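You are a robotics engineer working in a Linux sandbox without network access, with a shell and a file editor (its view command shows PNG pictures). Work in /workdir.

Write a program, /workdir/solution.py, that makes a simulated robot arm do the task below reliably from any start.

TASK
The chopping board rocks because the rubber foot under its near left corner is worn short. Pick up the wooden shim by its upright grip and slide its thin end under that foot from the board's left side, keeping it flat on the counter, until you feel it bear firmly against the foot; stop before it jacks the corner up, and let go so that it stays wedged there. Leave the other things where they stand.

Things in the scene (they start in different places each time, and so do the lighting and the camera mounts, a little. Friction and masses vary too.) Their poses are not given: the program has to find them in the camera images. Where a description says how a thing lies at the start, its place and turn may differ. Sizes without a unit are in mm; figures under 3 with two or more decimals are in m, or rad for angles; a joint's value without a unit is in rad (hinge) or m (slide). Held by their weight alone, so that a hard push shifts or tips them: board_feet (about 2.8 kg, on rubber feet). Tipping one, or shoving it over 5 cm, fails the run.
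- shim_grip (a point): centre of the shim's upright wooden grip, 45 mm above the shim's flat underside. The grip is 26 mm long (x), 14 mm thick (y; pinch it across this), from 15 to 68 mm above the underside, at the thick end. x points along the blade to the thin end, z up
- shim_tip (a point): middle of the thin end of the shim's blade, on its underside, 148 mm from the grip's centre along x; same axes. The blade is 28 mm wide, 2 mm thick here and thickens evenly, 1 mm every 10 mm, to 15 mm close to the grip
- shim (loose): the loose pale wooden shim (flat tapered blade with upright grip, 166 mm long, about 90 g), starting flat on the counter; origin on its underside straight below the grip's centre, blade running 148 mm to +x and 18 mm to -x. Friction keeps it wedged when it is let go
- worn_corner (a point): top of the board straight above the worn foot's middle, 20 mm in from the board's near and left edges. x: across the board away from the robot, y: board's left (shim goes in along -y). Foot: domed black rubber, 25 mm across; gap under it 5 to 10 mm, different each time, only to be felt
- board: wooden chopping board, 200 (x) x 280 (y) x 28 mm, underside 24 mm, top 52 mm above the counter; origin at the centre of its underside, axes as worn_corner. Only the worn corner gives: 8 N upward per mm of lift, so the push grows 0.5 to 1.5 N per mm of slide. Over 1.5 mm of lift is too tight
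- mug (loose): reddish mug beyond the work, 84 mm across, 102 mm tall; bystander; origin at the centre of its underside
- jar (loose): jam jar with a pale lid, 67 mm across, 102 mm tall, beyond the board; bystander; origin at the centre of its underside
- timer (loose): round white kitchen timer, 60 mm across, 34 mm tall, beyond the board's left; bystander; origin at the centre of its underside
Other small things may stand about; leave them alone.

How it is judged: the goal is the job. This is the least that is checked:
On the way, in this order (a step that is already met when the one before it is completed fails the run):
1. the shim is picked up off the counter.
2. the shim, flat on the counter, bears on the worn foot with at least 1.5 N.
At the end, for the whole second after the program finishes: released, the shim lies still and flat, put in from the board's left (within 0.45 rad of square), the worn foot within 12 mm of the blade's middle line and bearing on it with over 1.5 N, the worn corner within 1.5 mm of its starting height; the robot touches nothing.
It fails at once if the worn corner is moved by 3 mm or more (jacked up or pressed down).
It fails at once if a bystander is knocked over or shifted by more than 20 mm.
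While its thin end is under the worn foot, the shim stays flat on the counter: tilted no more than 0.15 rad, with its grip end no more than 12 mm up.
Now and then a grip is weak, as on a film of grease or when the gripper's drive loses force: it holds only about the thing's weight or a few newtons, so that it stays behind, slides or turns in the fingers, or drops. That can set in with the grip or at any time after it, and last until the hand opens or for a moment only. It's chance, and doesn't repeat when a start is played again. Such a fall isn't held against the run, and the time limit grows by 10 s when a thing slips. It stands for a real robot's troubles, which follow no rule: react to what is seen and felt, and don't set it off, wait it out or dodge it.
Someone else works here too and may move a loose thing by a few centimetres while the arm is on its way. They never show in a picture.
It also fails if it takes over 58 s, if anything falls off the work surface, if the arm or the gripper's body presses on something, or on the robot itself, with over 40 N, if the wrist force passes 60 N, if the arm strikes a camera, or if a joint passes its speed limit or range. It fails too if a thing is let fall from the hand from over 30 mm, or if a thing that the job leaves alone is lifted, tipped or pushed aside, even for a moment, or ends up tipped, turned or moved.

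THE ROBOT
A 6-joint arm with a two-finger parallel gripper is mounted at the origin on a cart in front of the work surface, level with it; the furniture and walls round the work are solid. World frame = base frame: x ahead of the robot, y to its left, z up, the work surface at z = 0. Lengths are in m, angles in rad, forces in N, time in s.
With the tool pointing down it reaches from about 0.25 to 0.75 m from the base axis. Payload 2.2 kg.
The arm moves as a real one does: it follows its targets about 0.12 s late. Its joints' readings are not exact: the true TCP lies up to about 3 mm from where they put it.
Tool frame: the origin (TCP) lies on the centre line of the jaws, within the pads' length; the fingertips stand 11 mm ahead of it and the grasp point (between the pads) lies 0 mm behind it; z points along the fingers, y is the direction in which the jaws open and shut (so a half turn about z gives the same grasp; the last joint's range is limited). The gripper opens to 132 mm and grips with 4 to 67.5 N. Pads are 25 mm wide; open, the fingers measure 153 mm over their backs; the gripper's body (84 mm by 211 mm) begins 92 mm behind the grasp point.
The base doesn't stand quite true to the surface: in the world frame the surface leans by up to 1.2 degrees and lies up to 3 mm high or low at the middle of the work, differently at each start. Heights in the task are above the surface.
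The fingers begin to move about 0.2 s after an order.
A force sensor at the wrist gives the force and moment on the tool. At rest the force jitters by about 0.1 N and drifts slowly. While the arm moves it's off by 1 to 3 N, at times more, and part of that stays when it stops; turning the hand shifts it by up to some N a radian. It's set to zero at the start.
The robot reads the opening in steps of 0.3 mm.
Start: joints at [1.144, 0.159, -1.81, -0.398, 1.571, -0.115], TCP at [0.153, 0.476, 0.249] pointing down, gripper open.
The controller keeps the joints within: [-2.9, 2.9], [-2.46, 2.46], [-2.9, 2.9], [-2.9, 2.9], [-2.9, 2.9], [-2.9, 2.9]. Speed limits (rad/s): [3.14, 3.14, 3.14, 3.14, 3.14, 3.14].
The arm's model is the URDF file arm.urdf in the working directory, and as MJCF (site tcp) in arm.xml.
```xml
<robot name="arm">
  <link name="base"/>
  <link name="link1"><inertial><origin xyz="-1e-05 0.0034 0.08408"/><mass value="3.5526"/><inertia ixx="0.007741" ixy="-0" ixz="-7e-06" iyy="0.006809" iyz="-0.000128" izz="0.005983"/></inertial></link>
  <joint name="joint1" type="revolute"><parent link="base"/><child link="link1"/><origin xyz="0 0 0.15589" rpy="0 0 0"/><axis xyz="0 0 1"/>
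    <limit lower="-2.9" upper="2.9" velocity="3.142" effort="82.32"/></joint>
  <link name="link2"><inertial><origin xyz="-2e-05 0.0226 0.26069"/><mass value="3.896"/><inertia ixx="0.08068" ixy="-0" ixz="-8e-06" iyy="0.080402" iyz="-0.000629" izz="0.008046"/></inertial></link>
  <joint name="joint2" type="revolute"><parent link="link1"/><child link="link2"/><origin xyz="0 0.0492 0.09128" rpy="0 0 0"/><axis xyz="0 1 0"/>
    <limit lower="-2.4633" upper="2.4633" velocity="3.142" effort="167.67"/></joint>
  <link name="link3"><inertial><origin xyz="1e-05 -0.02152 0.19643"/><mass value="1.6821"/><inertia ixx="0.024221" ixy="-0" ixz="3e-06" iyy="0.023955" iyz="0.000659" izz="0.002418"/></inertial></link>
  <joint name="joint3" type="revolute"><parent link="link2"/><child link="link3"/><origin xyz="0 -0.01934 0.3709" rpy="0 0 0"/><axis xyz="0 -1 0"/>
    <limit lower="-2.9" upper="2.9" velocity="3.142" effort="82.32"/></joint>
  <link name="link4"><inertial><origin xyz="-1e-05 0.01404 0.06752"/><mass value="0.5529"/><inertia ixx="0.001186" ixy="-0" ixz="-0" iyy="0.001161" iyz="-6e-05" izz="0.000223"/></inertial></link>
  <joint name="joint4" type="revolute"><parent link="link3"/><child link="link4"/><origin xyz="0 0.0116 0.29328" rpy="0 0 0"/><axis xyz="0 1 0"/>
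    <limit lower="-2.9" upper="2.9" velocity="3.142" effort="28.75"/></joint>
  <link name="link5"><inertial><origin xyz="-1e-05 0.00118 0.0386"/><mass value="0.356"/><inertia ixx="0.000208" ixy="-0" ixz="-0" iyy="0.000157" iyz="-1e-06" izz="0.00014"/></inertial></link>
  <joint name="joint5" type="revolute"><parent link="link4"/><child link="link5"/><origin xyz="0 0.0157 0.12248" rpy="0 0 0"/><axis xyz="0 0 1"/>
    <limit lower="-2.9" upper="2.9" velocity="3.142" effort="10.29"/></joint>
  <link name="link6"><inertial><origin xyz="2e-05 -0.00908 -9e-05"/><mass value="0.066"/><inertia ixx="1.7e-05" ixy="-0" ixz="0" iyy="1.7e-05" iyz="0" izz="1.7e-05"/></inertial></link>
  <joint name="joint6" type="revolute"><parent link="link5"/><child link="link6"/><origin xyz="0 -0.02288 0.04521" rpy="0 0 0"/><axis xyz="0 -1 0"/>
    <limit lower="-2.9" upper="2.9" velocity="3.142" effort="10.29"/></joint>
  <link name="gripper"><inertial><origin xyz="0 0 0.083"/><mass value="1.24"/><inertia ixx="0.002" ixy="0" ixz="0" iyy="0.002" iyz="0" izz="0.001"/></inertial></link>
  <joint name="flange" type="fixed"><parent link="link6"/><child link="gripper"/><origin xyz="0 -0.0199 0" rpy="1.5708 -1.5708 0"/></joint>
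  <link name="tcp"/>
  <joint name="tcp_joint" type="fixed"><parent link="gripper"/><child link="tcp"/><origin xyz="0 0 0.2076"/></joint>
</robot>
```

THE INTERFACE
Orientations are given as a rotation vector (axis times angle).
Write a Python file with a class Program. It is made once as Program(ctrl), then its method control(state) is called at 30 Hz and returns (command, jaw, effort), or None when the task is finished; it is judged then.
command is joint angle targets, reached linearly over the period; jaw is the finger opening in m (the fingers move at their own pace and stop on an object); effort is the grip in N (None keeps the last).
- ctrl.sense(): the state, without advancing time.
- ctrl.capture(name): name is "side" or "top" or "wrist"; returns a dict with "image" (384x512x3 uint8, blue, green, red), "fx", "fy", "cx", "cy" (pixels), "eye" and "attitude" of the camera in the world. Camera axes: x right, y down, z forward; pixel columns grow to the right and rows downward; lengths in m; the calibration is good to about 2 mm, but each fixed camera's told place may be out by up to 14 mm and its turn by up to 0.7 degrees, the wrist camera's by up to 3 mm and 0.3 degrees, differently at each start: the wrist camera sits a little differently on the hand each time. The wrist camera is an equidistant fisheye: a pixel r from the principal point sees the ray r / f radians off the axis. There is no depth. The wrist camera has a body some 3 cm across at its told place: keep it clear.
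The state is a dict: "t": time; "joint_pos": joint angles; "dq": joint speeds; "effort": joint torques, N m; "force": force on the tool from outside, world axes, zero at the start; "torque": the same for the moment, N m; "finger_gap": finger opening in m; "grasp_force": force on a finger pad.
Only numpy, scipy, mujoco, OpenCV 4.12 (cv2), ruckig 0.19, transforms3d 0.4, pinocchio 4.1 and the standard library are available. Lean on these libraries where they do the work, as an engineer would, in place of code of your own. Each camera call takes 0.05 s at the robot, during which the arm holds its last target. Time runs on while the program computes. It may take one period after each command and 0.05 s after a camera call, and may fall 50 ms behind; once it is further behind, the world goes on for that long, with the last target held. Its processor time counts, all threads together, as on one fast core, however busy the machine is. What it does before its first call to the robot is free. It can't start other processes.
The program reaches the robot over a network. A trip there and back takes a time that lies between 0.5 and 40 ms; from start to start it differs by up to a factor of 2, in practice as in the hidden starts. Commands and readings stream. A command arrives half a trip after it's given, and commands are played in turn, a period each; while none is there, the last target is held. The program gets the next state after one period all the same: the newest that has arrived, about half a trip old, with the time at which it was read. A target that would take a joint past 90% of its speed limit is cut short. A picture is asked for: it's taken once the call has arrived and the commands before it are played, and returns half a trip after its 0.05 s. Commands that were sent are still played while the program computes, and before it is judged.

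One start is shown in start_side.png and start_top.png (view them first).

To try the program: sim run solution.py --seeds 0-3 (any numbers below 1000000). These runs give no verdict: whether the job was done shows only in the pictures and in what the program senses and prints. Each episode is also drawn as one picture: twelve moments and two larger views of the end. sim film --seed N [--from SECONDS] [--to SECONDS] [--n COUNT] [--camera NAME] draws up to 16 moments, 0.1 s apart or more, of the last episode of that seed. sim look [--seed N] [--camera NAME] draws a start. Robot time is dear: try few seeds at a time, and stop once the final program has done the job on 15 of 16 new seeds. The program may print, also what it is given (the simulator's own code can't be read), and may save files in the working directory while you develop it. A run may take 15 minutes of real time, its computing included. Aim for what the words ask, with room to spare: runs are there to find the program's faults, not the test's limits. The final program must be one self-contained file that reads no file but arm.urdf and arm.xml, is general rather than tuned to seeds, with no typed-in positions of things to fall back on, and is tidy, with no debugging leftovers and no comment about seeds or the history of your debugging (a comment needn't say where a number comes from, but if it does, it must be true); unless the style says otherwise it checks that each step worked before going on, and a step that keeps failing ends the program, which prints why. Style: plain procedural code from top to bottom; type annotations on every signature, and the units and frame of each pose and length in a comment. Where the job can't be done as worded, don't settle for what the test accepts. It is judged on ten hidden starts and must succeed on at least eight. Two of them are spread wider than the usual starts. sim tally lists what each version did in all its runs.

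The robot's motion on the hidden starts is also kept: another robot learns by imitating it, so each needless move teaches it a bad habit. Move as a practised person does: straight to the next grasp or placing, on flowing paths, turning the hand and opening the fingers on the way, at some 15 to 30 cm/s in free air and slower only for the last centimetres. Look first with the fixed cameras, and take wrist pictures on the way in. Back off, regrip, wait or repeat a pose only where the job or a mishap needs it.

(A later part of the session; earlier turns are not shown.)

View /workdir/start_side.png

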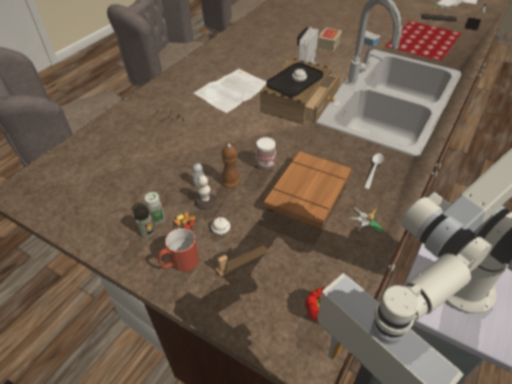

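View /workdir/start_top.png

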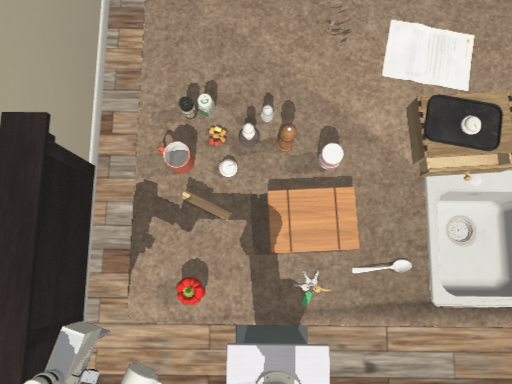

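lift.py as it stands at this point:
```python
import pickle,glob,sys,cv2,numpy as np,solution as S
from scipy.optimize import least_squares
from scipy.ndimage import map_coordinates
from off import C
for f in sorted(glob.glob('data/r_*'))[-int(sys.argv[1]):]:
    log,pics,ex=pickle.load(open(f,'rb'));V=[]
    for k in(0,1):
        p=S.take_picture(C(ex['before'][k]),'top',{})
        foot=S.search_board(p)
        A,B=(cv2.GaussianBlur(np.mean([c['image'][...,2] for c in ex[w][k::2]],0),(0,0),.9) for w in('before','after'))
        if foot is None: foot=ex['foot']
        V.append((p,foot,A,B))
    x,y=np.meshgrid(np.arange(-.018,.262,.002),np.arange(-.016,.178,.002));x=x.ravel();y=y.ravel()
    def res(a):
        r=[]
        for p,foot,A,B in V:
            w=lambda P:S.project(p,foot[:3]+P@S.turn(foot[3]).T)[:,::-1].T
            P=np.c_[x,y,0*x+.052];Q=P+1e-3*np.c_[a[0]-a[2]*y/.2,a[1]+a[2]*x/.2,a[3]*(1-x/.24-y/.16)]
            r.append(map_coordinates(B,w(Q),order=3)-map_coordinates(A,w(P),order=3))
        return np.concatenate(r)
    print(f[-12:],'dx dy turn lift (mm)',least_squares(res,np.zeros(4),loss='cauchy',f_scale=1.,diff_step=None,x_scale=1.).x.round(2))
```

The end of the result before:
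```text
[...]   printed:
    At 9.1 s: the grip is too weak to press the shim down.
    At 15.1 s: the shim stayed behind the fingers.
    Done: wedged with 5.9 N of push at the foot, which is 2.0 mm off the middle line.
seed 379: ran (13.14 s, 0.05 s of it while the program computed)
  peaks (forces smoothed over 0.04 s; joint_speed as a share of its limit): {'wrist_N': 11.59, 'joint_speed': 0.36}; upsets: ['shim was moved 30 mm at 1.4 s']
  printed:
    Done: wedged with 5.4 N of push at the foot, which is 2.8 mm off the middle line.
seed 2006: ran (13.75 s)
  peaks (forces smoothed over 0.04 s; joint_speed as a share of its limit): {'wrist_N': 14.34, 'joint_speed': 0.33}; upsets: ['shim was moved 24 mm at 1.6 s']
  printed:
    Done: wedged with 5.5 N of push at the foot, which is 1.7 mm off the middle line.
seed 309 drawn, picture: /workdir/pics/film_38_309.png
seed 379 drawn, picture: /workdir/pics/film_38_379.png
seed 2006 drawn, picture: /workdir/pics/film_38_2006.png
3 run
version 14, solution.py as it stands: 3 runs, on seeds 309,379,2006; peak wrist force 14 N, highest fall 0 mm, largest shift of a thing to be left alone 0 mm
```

```bash
cd /workdir && cat harness.py; cat pr.py; sim film --seed 309 --from 5 --to 20 --n 16 --camera wrist
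```

```text

# ---- debug harness
import pickle,time,sys
LOG=[];PICS=[];EXTRA={}
np.set_printoptions(precision=4,suppress=True,linewidth=200)
_tp=take_picture
def take_picture(ctrl,name,c):
    p=_tp(ctrl,name,c);PICS.append({k:p[k] for k in('image','fx','fy','cx','cy','eye','attitude')}|dict(n=name,t=LOG[-1]['t'] if LOG else 0,by=sys._getframe(2).f_code.co_name));return p
def _wrap(n):
    f=globals()[n]
    def g(*a):
        b=[np.copy(x) for x in a[1:]];r=f(*a);EXTRA.setdefault('calls',[]).append((n,len(PICS)-1,b,None if r is None else r.copy()));return r
    globals()[n]=g
for n in('fit_shim','fit_foot'):_wrap(n)
_P=Program
class Program(_P):
    def control(s,st):
        r=super().control(st)
        g=getattr(s.arm,"inner",s.job);names=[];loc={}
        while g is not None and getattr(g,'gi_frame',None):
            names.append(g.gi_code.co_name)
            if names[-1]=='wedge_shim': s.sc=g.gi_frame.f_locals.get('scene')
            if names[-1]=='slide': loc={k:np.copy(v) for k,v in g.gi_frame.f_locals.items() if k in('felt','depth','push','past')};loc['mu']=s.sc.friction;loc['bite']=s.sc.bite
            g=g.gi_yieldfrom
        LOG.append(dict(st,cmd=np.array(s.arm.plan.current_position),q=None if r is None else r[0],ph=names[1] if len(names)>1 else 'end',**loc))
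        if r is None:
            sc=s.sc;sl=[l for l in LOG if 'depth' in l]
            name=f'data/r_{time.time_ns()}.pkl'
            if sl: print(name,'mu %.2f bite %s end %.1f miss %.1f yaw %.3f'%(sc.friction or 0,sc.bite and round(sc.bite*1e3,1),sl[-1]['depth']*1e3,miss_at_foot(sc.foot,sc.shim)*1e3,tip_in(slide_line(sc),sc.shim)[3]),'seen depth %.1f'%(tip_in(slide_line(sc),sc.shim)[0]*1e3),'foot',sc.foot,'start',EXTRA['calls'][0][2][0],'prior err',[(c[3]-c[2][0])[:2]*1e3 for c in EXTRA['calls'] if c[0]=='fit_foot' and c[3] is not None][:1],'slant',sc.slant,'pics',len(PICS),'mingrasp %.0f'%min(l['grasp_force'] for l in LOG if l['ph'] in('carry','touch_down','slide')),'inhand',sc.in_hand)
            pickle.dump((LOG,PICS,EXTRA),open(name,'wb'))
        return r
import pickle,glob,sys,cv2,numpy as np
import numpy;numpy.set_printoptions(suppress=True)
from probe1 import fk
from plot import panels
fs=sorted(glob.glob('data/r_*'))[-int(sys.argv[1]):];ims=[]
for k,f in enumerate(fs):
    log,pics,ex=pickle.load(open(f,'rb'));log=log[:-1]
    mk=[(b['t'],b['ph']) for a,b in zip(log,log[1:]) if a['ph']!=b['ph']]
    t=np.array([l['t'] for l in log]);P=np.array([fk(l['joint_pos'])[0] for l in log])
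    sp=np.linalg.norm(np.gradient(P,t,axis=0),axis=1)
    a=panels(t,[('speed,z '+f,np.c_[sp,P[:,2]])],W=900,H=150,marks=mk)
    i0=min(i for i,l in enumerate(log) if l['ph']=='carry');L=log[i0:-20];t=t[i0:-20];P=P[i0:-20]
    G=lambda k,d=np.nan:np.nan_to_num(np.array([l.get(k,d) if l.get(k) is not None else d for l in L],float))
    felt=G('felt',np.zeros(6));C=np.array([l['cmd'] for l in L]);Rs=np.array([fk(l['joint_pos'])[1] for l in L])
    b=panels(t,[('drag,fy,press,push,grasp/5',np.c_[-felt[:,0],felt[:,1],felt[:,2],G('push'),G('grasp_force')/5]),('Tx, My',np.c_[felt[:,3],felt[:,4]+.2526*felt[:,0]+.05*felt[:,2]],(-.6,.6)),('pitch roll cmd / meas',np.c_[C[:,4:],-Rs[:,2,0],-Rs[:,2,1]]*1e3),('z meas cmd',np.c_[P[:,2],C[:,2]]*1e3,(P[:,2].min()*1e3-4,P[:,2].min()*1e3+6))],W=900,H=180,marks=mk)
    ims.append(np.vstack([a,b]))
    im=[p['image'] for p in pics];im+=[im[0]*0]*(-len(im)%4)
    cv2.imwrite(f'w{k}.png',np.vstack([np.hstack(im[i:i+4]) for i in range(0,len(im),4)]))
    for c in ex['calls']:
        if len(sys.argv)>2: print(c[0],pics[c[1]]['by'],round(pics[c[1]]['t'],2),np.round(c[2][0],4),None if c[3] is None else np.round((c[3]-c[2][0])*1e3,1))
ims+=[ims[0]*0]*(len(ims)%2)
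cv2.imwrite('g.png',np.vstack([np.hstack(ims[i:i+2]) for i in range(0,len(ims),2)]))
picture: /workdir/pics/part_15_309.png
```

View /workdir/pics/part_15_309.png

```bash
cd /workdir && cat solution.py liftprobe.py harness.py > dbg.py && sim run dbg.py --seeds 309 && python3 pr.py 1 v; cat liftprobe.py; python3 lift.py 1
```

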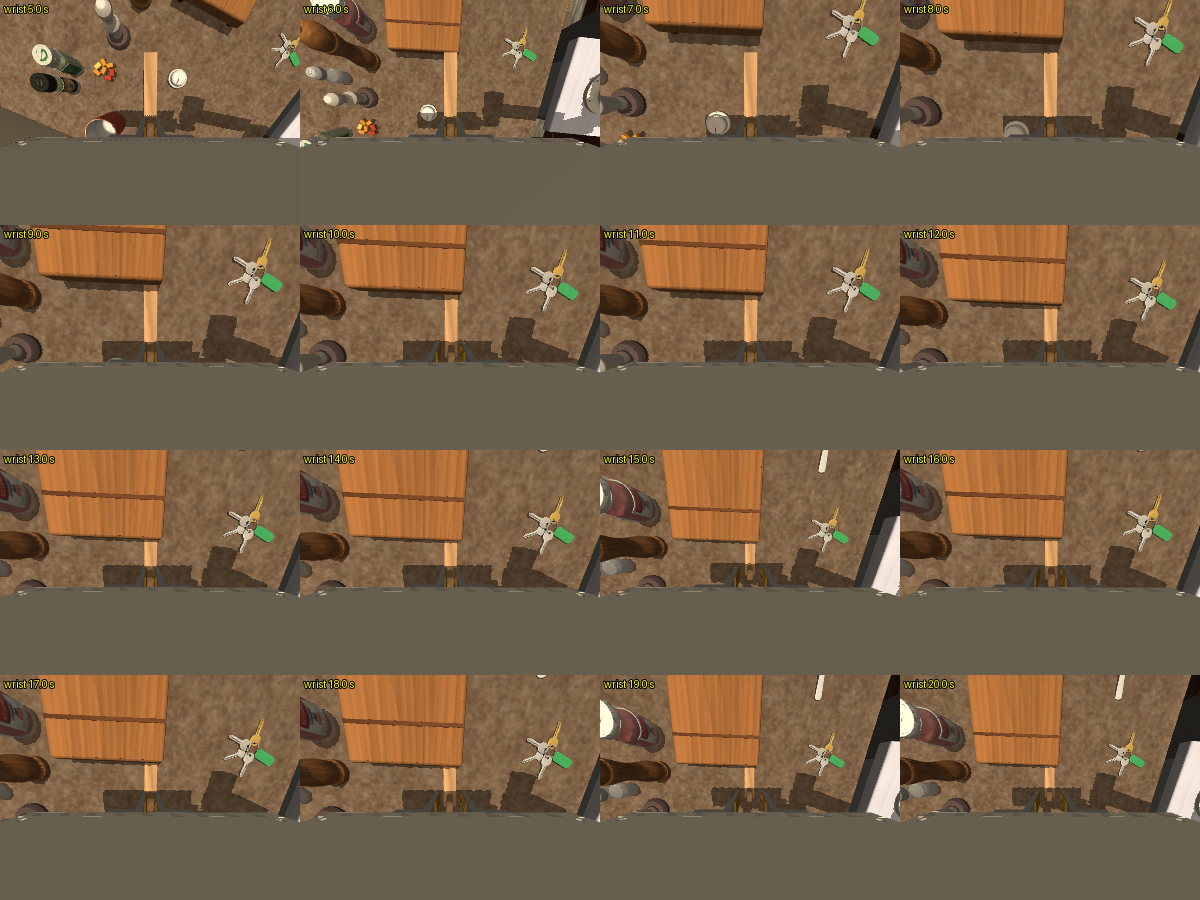

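```text
seed 309: ran (19.21 s)
  peaks (forces smoothed over 0.04 s; joint_speed as a share of its limit): {'wrist_N': 14.36, 'joint_speed': 0.28}
  printed:
    Done: wedged with 4.5 N of push at the foot, which is 1.2 mm off the middle line.
    data/r_1799220009012066049.pkl mu 0.22 bite 45.4 end 51.3 miss 1.2 yaw 0.005 seen depth 53.8 foot [ 0.5405 -0.0788 -0.0039 -1.5363] start [ 0.6339  0.2611  0.     -1.0863] prior err [array([ 0.869 , -4.9547])] slant 0.04999999999999999 pics 8 mingrasp 35 inhand [-0.0003  0.001  -0.0399 -0.0045]
seed 309 drawn, picture: /workdir/pics/film_39_309.png
1 run
fit_shim look_for_shim 2.74 [ 0.6339  0.2611  0.     -1.0863] [  0.7   0.1  -2.2 -21.7]
fit_shim look_for_shim 3.42 [ 0.6346  0.2611 -0.0022 -1.108 ] [-0.1 -0.2  0.2  0.3]
fit_shim look_in_hand 4.38 [ 0.6349  0.2609 -0.0021 -1.1081] [ 0.8  0.7  0.5 -4.5]
fit_shim carry 6.72 [ 0.6357  0.2616 -0.0016 -1.1126] [ 0.  -0.1  0.1  0.5]
fit_shim carry 7.2 [ 0.6357  0.2616 -0.0016 -1.1126] [-0.  -0.   0.1  0.1]
fit_foot look_at_corner 9.12 [ 0.5398 -0.075  -0.0039 -1.5363] [ 0.9 -5.   0.   5.7]
fit_shim check_wedge 13.49 [ 0.5336  0.0164 -0.0039 -1.4836] [-0.2 -1.3  0.   2. ]
fit_foot check_wedge 13.49 [ 0.5407 -0.0799 -0.0039 -1.5363] [-0.2  1.1  0.   8.5]

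_ws=wedge_shim
def wedge_shim(arm):
    snap=lambda:[dict(arm.ctrl.capture(n)) for n in('side','top')*3]
    EXTRA['before']=snap();home=hand_pose(arm)
    g=_ws(arm)
    for c in g:
        scene=g.gi_frame.f_locals.get('scene');arm.inner=g
        yield c
    yield from move(arm,planned_pose(arm)+(0,0,.12,0),early=.3)
    yield from move(arm,home)
    for _ in range(15): yield from hold(arm)
    EXTRA['after']=snap();EXTRA['foot']=scene.foot
12066049.pkl dx dy turn lift (mm) [ 0.09  0.15 -0.01  0.64]
```

View /workdir/g.png

```bash
cd /workdir && python3 - <<'E'
import pickle,glob,numpy as np
for f in sorted(glob.glob('data/r_*')):
    log,_,ex=pickle.load(open(f,'rb'))
    sl=[l for l in log if 'felt' in l]
    if not sl: continue
    p=np.array([l['felt'][2] for l in sl])
    m=[p[i:i+30].max() for i in range(max(1,len(p)-30))]
    sh=[(c[3]-c[2][0]) for c in ex['calls'] if c[0]=='fit_shim' and c[3] is not None][-1]
    print(f[-12:],'first>4.9 at',np.argmax(p>4.9),'min of max30 %.1f'%min(m),'last fit',np.round(sh[:2]*1e3,1))
E
grep -l -r "upsets" /tmp/bash_jobs.*/*/stdout | xargs grep -h -A4 "upsets" | cut -c1-260 | grep -v "^seed.*drawn" | grep -E "upsets|At " | head -50
```

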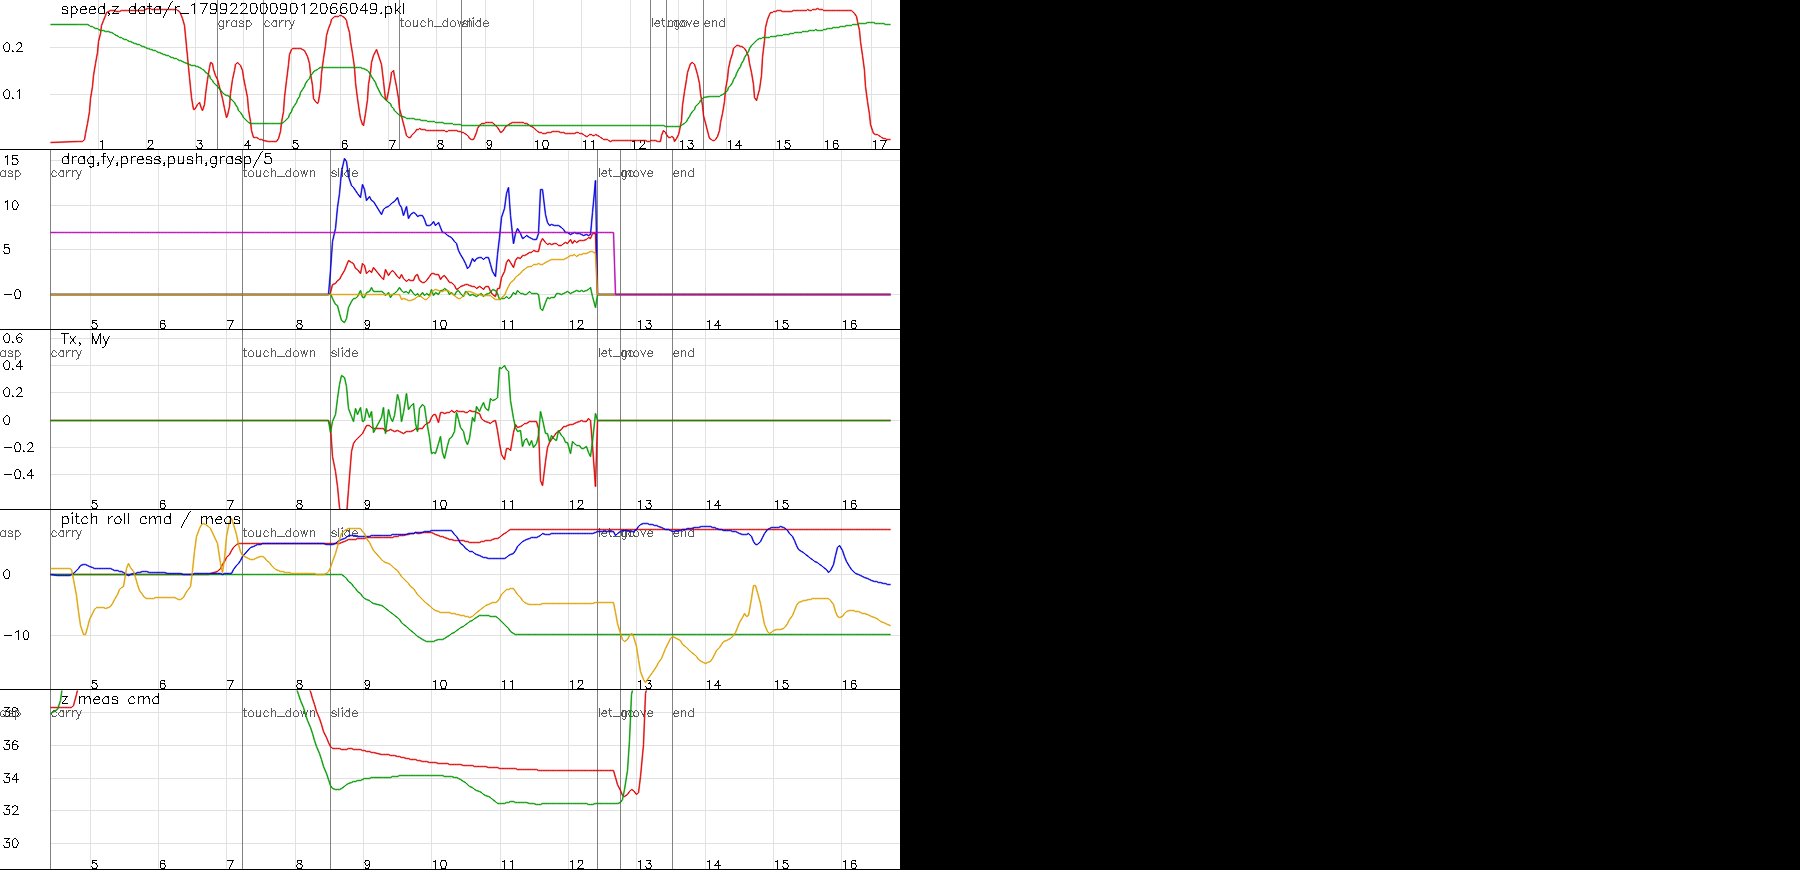

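```text
14040502.pkl first>4.9 at 1 min of max30 7.0 last fit [ 2.5 -1. ]
66969153.pkl first>4.9 at 0 min of max30 7.0 last fit [-0.7 -0.2]
17570440.pkl first>4.9 at 3 min of max30 7.0 last fit [ 0.8 -0.5]
03332973.pkl first>4.9 at 1 min of max30 6.6 last fit [ 0.7 -0.5]
61535408.pkl first>4.9 at 0 min of max30 9.0 last fit [-0.8 -0.3]
89198183.pkl first>4.9 at 4 min of max30 9.5 last fit [-0.4 -0.1]
03193782.pkl first>4.9 at 5 min of max30 7.8 last fit [-0.4 -0.9]
92673751.pkl first>4.9 at 2 min of max30 6.5 last fit [-0.3 -0.5]
91850515.pkl first>4.9 at 3 min of max30 7.0 last fit [-0.1 -0.8]
39797865.pkl first>4.9 at 2 min of max30 8.6 last fit [-0.3 -0.4]
50046227.pkl first>4.9 at 1 min of max30 7.5 last fit [-0.4 -0.4]
46740242.pkl first>4.9 at 2 min of max30 8.9 last fit [-0.4 -0. ]
76869100.pkl first>4.9 at 2 min of max30 5.0 last fit [-0.  -1.3]
45596042.pkl first>4.9 at 37 min of max30 0.9 last fit [ 0.1 -0.3]
43715658.pkl first>4.9 at 0 min of max30 8.9 last fit [-0.6 -0.3]
68501416.pkl first>4.9 at 2 min of max30 8.5 last fit [ 0.2 -0.2]
45514121.pkl first>4.9 at 2 min of max30 7.7 last fit [ 0.1 -0.2]
28942817.pkl first>4.9 at 2 min of max30 7.0 last fit [-0.1 -1. ]
52360642.pkl first>4.9 at 0 min of max30 7.8 last fit [-0.6 -0.6]
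12066049.pkl first>4.9 at 1 min of max30 8.2 last fit [-0.2 -1.3]
```

```bash
cd /workdir && awk 'length>100' solution.py; python3 -m pyflakes solution.py 2>/dev/null; sim run solution.py --seeds 3000-3007 | grep -v drawn; sim tally | tail -2
```

```text
seed 3000: ran (14.8 s, 0.07 s of it while the program computed)
  peaks (forces smoothed over 0.04 s; joint_speed as a share of its limit): {'wrist_N': 11.71, 'joint_speed': 0.54}; upsets: ['shim was moved 17 mm at 1.1 s']
  printed:
    At 4.7 s: the shim slipped in the fingers.
    Done: wedged with 3.9 N of push at the foot, which is 2.5 mm off the middle line.
seed 3001: ran (12.7 s)
  peaks (forces smoothed over 0.04 s; joint_speed as a share of its limit): {'wrist_N': 16.21, 'joint_speed': 0.44}
  printed:
    Done: wedged with 5.3 N of push at the foot, which is 1.7 mm off the middle line.
seed 3002: ran (12.22 s, 0.05 s of it while the program computed)
  peaks (forces smoothed over 0.04 s; joint_speed as a share of its limit): {'wrist_N': 10.67, 'joint_speed': 0.41}
  printed:
    Done: wedged with 4.3 N of push at the foot, which is 2.3 mm off the middle line.
seed 3003: ran (12.87 s, 0.07 s of it while the program computed)
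  peaks (forces smoothed over 0.04 s; joint_speed as a share of its limit): {'wrist_N': 12.28, 'joint_speed': 0.46}
  printed:
    Done: wedged with 4.7 N of push at the foot, which is 2.3 mm off the middle line.
seed 3004: ran (13.01 s, 0.06 s of it while the program computed)
  peaks (forces smoothed over 0.04 s; joint_speed as a share of its limit): {'wrist_N': 11.2, 'joint_speed': 0.45}
  printed:
    Done: wedged with 4.3 N of push at the foot, which is 2.6 mm off the middle line.
seed 3005: ran (13.56 s, 0.07 s of it while the program computed)
  peaks (forces smoothed over 0.04 s; joint_speed as a share of its limit): {'wrist_N': 9.97, 'joint_speed': 0.47}; upsets: ['shim was moved 35 mm at 1.4 s']
  printed:
    Done: wedged with 4.6 N of push at the foot, which is 1.2 mm off the middle line.
seed 3006: ran (12.21 s)
  peaks (forces smoothed over 0.04 s; joint_speed as a share of its limit): {'wrist_N': 11.37, 'joint_speed': 0.5}; upsets: ['shim was moved 27 mm at 1.7 s']
  printed:
    Done: wedged with 4.6 N of push at the foot, which is 2.4 mm off the middle line.
seed 3007: ran (14.22 s, 0.07 s of it while the program computed)
  peaks (forces smoothed over 0.04 s; joint_speed as a share of its limit): {'wrist_N': 11.47, 'joint_speed': 0.39}; upsets: ['shim was moved 22 mm at 1.5 s']
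  printed:
    At 3.4 s: the grip has gone weak.
    Done: wedged with 5.1 N of push at the foot, which is 2.3 mm off the middle line.
8 run
version 14, solution.py as it stands: 11 runs, on seeds 309,379,2006,3000-3007; peak wrist force 16 N, highest fall 0 mm, largest shift of a thing to be left alone 0 mm
version 15, dbg.py: 1 runs, on seeds 309; peak wrist force 14 N, highest fall 0 mm, largest shift of a thing to be left alone 0 mm
```

```bash
cd /workdir && sim film --seed 3000 --from 3.2 --to 7.7 --n 16 --camera wrist; sim run solution.py --seeds 3008-3015; sim tally | tail -2
```

```text
picture: /workdir/pics/part_16_3000.png
seed 3008: ran (11.72 s)
  peaks (forces smoothed over 0.04 s; joint_speed as a share of its limit): {'wrist_N': 11.45, 'joint_speed': 0.37}; upsets: ['shim was moved 26 mm at 1.5 s']
  printed:
    Done: wedged with 4.6 N of push at the foot, which is 2.1 mm off the middle line.
seed 3009: ran (12.04 s, 0.05 s of it while the program computed)
  peaks (forces smoothed over 0.04 s; joint_speed as a share of its limit): {'wrist_N': 8.14, 'joint_speed': 0.54}; upsets: ['shim was moved 21 mm at 1.5 s']
  printed:
    Done: wedged with 3.7 N of push at the foot, which is 1.3 mm off the middle line.
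seed 3010: ran (12.57 s, 0.05 s of it while the program computed)
  peaks (forces smoothed over 0.04 s; joint_speed as a share of its limit): {'wrist_N': 11.24, 'joint_speed': 0.42}; upsets: ['shim was moved 18 mm at 1.3 s']
  printed:
    Done: wedged with 4.4 N of push at the foot, which is 2.0 mm off the middle line.
seed 3011: ran (12.41 s, 0.05 s of it while the program computed)
  peaks (forces smoothed over 0.04 s; joint_speed as a share of its limit): {'wrist_N': 11.4, 'joint_speed': 0.47}; upsets: ['shim was moved 27 mm at 1.0 s']
  printed:
    Done: wedged with 4.7 N of push at the foot, which is 2.5 mm off the middle line.
seed 3012: ran (12.92 s)
  peaks (forces smoothed over 0.04 s; joint_speed as a share of its limit): {'wrist_N': 12.42, 'joint_speed': 0.48}
  printed:
    Done: wedged with 5.8 N of push at the foot, which is 2.5 mm off the middle line.
seed 3013: ran (13.69 s)
  peaks (forces smoothed over 0.04 s; joint_speed as a share of its limit): {'wrist_N': 12.17, 'joint_speed': 0.49}
  printed:
    Done: wedged with 5.6 N of push at the foot, which is 2.6 mm off the middle line.
seed 3014: ran (12.28 s)
  peaks (forces smoothed over 0.04 s; joint_speed as a share of its limit): {'wrist_N': 18.29, 'joint_speed': 0.52}; upsets: ['shim was moved 22 mm at 1.2 s']
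  printed:
    Done: wedged with 5.2 N of push at the foot, which is 1.4 mm off the middle line.
seed 3015: ran (14.32 s, 0.05 s of it while the program computed)
  peaks (forces smoothed over 0.04 s; joint_speed as a share of its limit): {'wrist_N': 23.37, 'joint_speed': 0.55}; upsets: ['shim was moved 17 mm at 1.3 s']
  printed:
    At 6.8 s: the grip has gone weak.
    Done: wedged with 4.8 N of push at the foot, which is 0.8 mm off the middle line.
seed 3008 drawn, picture: /workdir/pics/film_55_3008.png
seed 3009 drawn, picture: /workdir/pics/film_55_3009.png
seed 3010 drawn, picture: /workdir/pics/film_55_3010.png
seed 3011 drawn, picture: /workdir/pics/film_55_3011.png
seed 3012 drawn, picture: /workdir/pics/film_55_3012.png
seed 3013 drawn, picture: /workdir/pics/film_55_3013.png
seed 3014 drawn, picture: /workdir/pics/film_55_3014.png
seed 3015 drawn, picture: /workdir/pics/film_55_3015.png
8 run
version 14, solution.py as it stands: 19 runs, on seeds 309,379,2006,3000-3015; peak wrist force 23 N, highest fall 0 mm, largest shift of a thing to be left alone 0 mm
version 15, dbg.py: 1 runs, on seeds 309; peak wrist force 14 N, highest fall 0 mm, largest shift of a thing to be left alone 0 mm
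```

View /workdir/pics/part_16_3000.png

```bash
cd /workdir && python3 - <<'E'
import cv2,glob,numpy as np
o=[]
for s in range(3000,3016):
    im=cv2.imread(sorted(glob.glob(f'pics/film_*_{s}.png'))[-1])[675:,:600][60:300,150:450]
    im=cv2.resize(im,None,fx=1.5,fy=1.5);cv2.putText(im,str(s),(5,20),0,.7,(255,255,255),2);o.append(im)
cv2.imwrite('b.png',np.vstack([np.hstack(o[i:i+4]) for i in range(0,16,4)]))
E
grep -n -i -E "seed|debug|todo" solution.py; grep -n "print(" solution.py; wc -l solution.py
```

View /workdir/b.png

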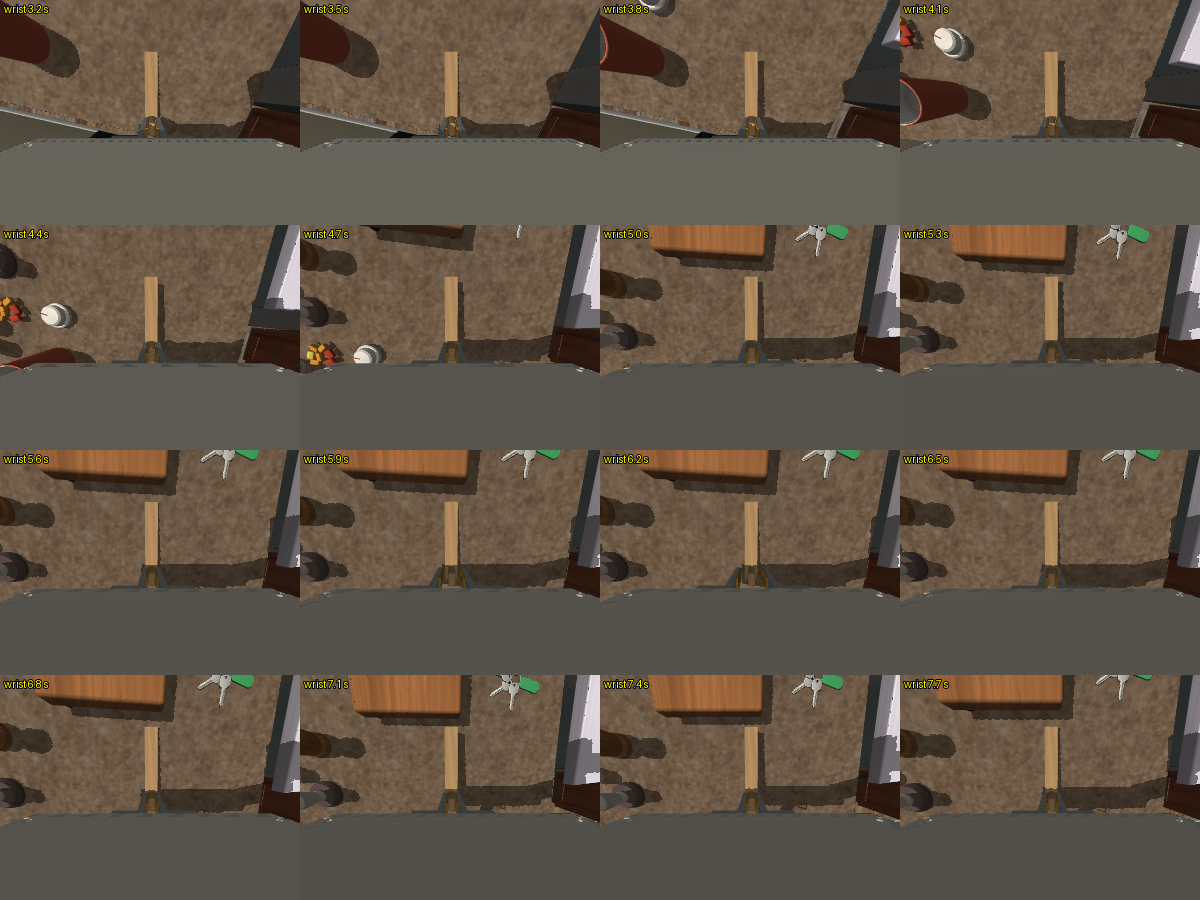

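```text
884:        print("Stopped: the board isn't seen from above.")
897:            print(f"Done: wedged with {scene.push:.1f} N of push at the foot, which is "
901:            print(f"At {arm.state['t']:.1f} s: {mishap}.")
904:    print(f"Stopped: the shim isn't wedged after {MAX_ATTEMPTS} attempts.")
918 solution.py
```

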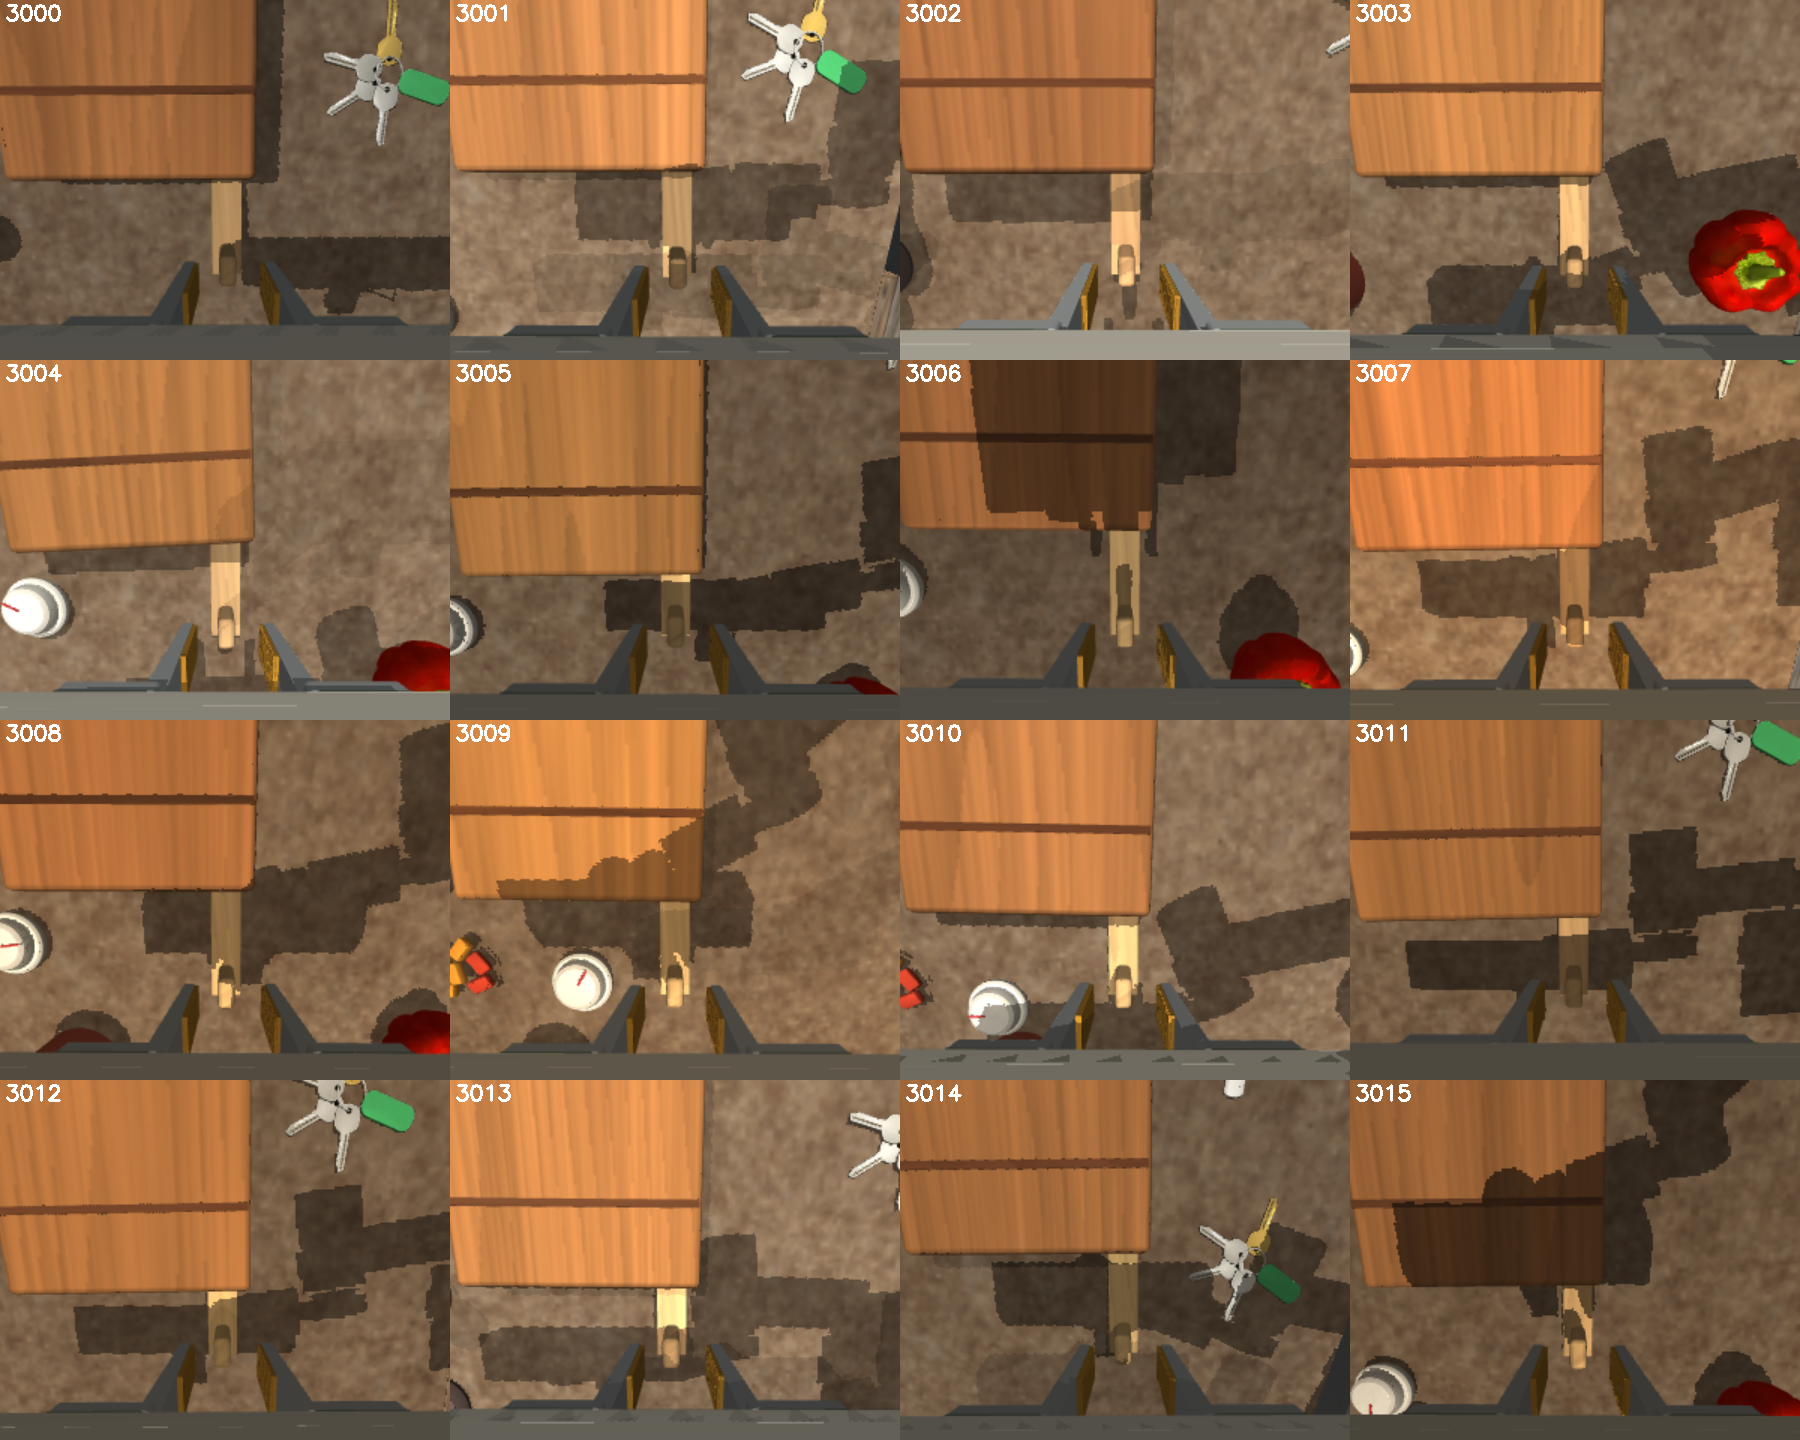

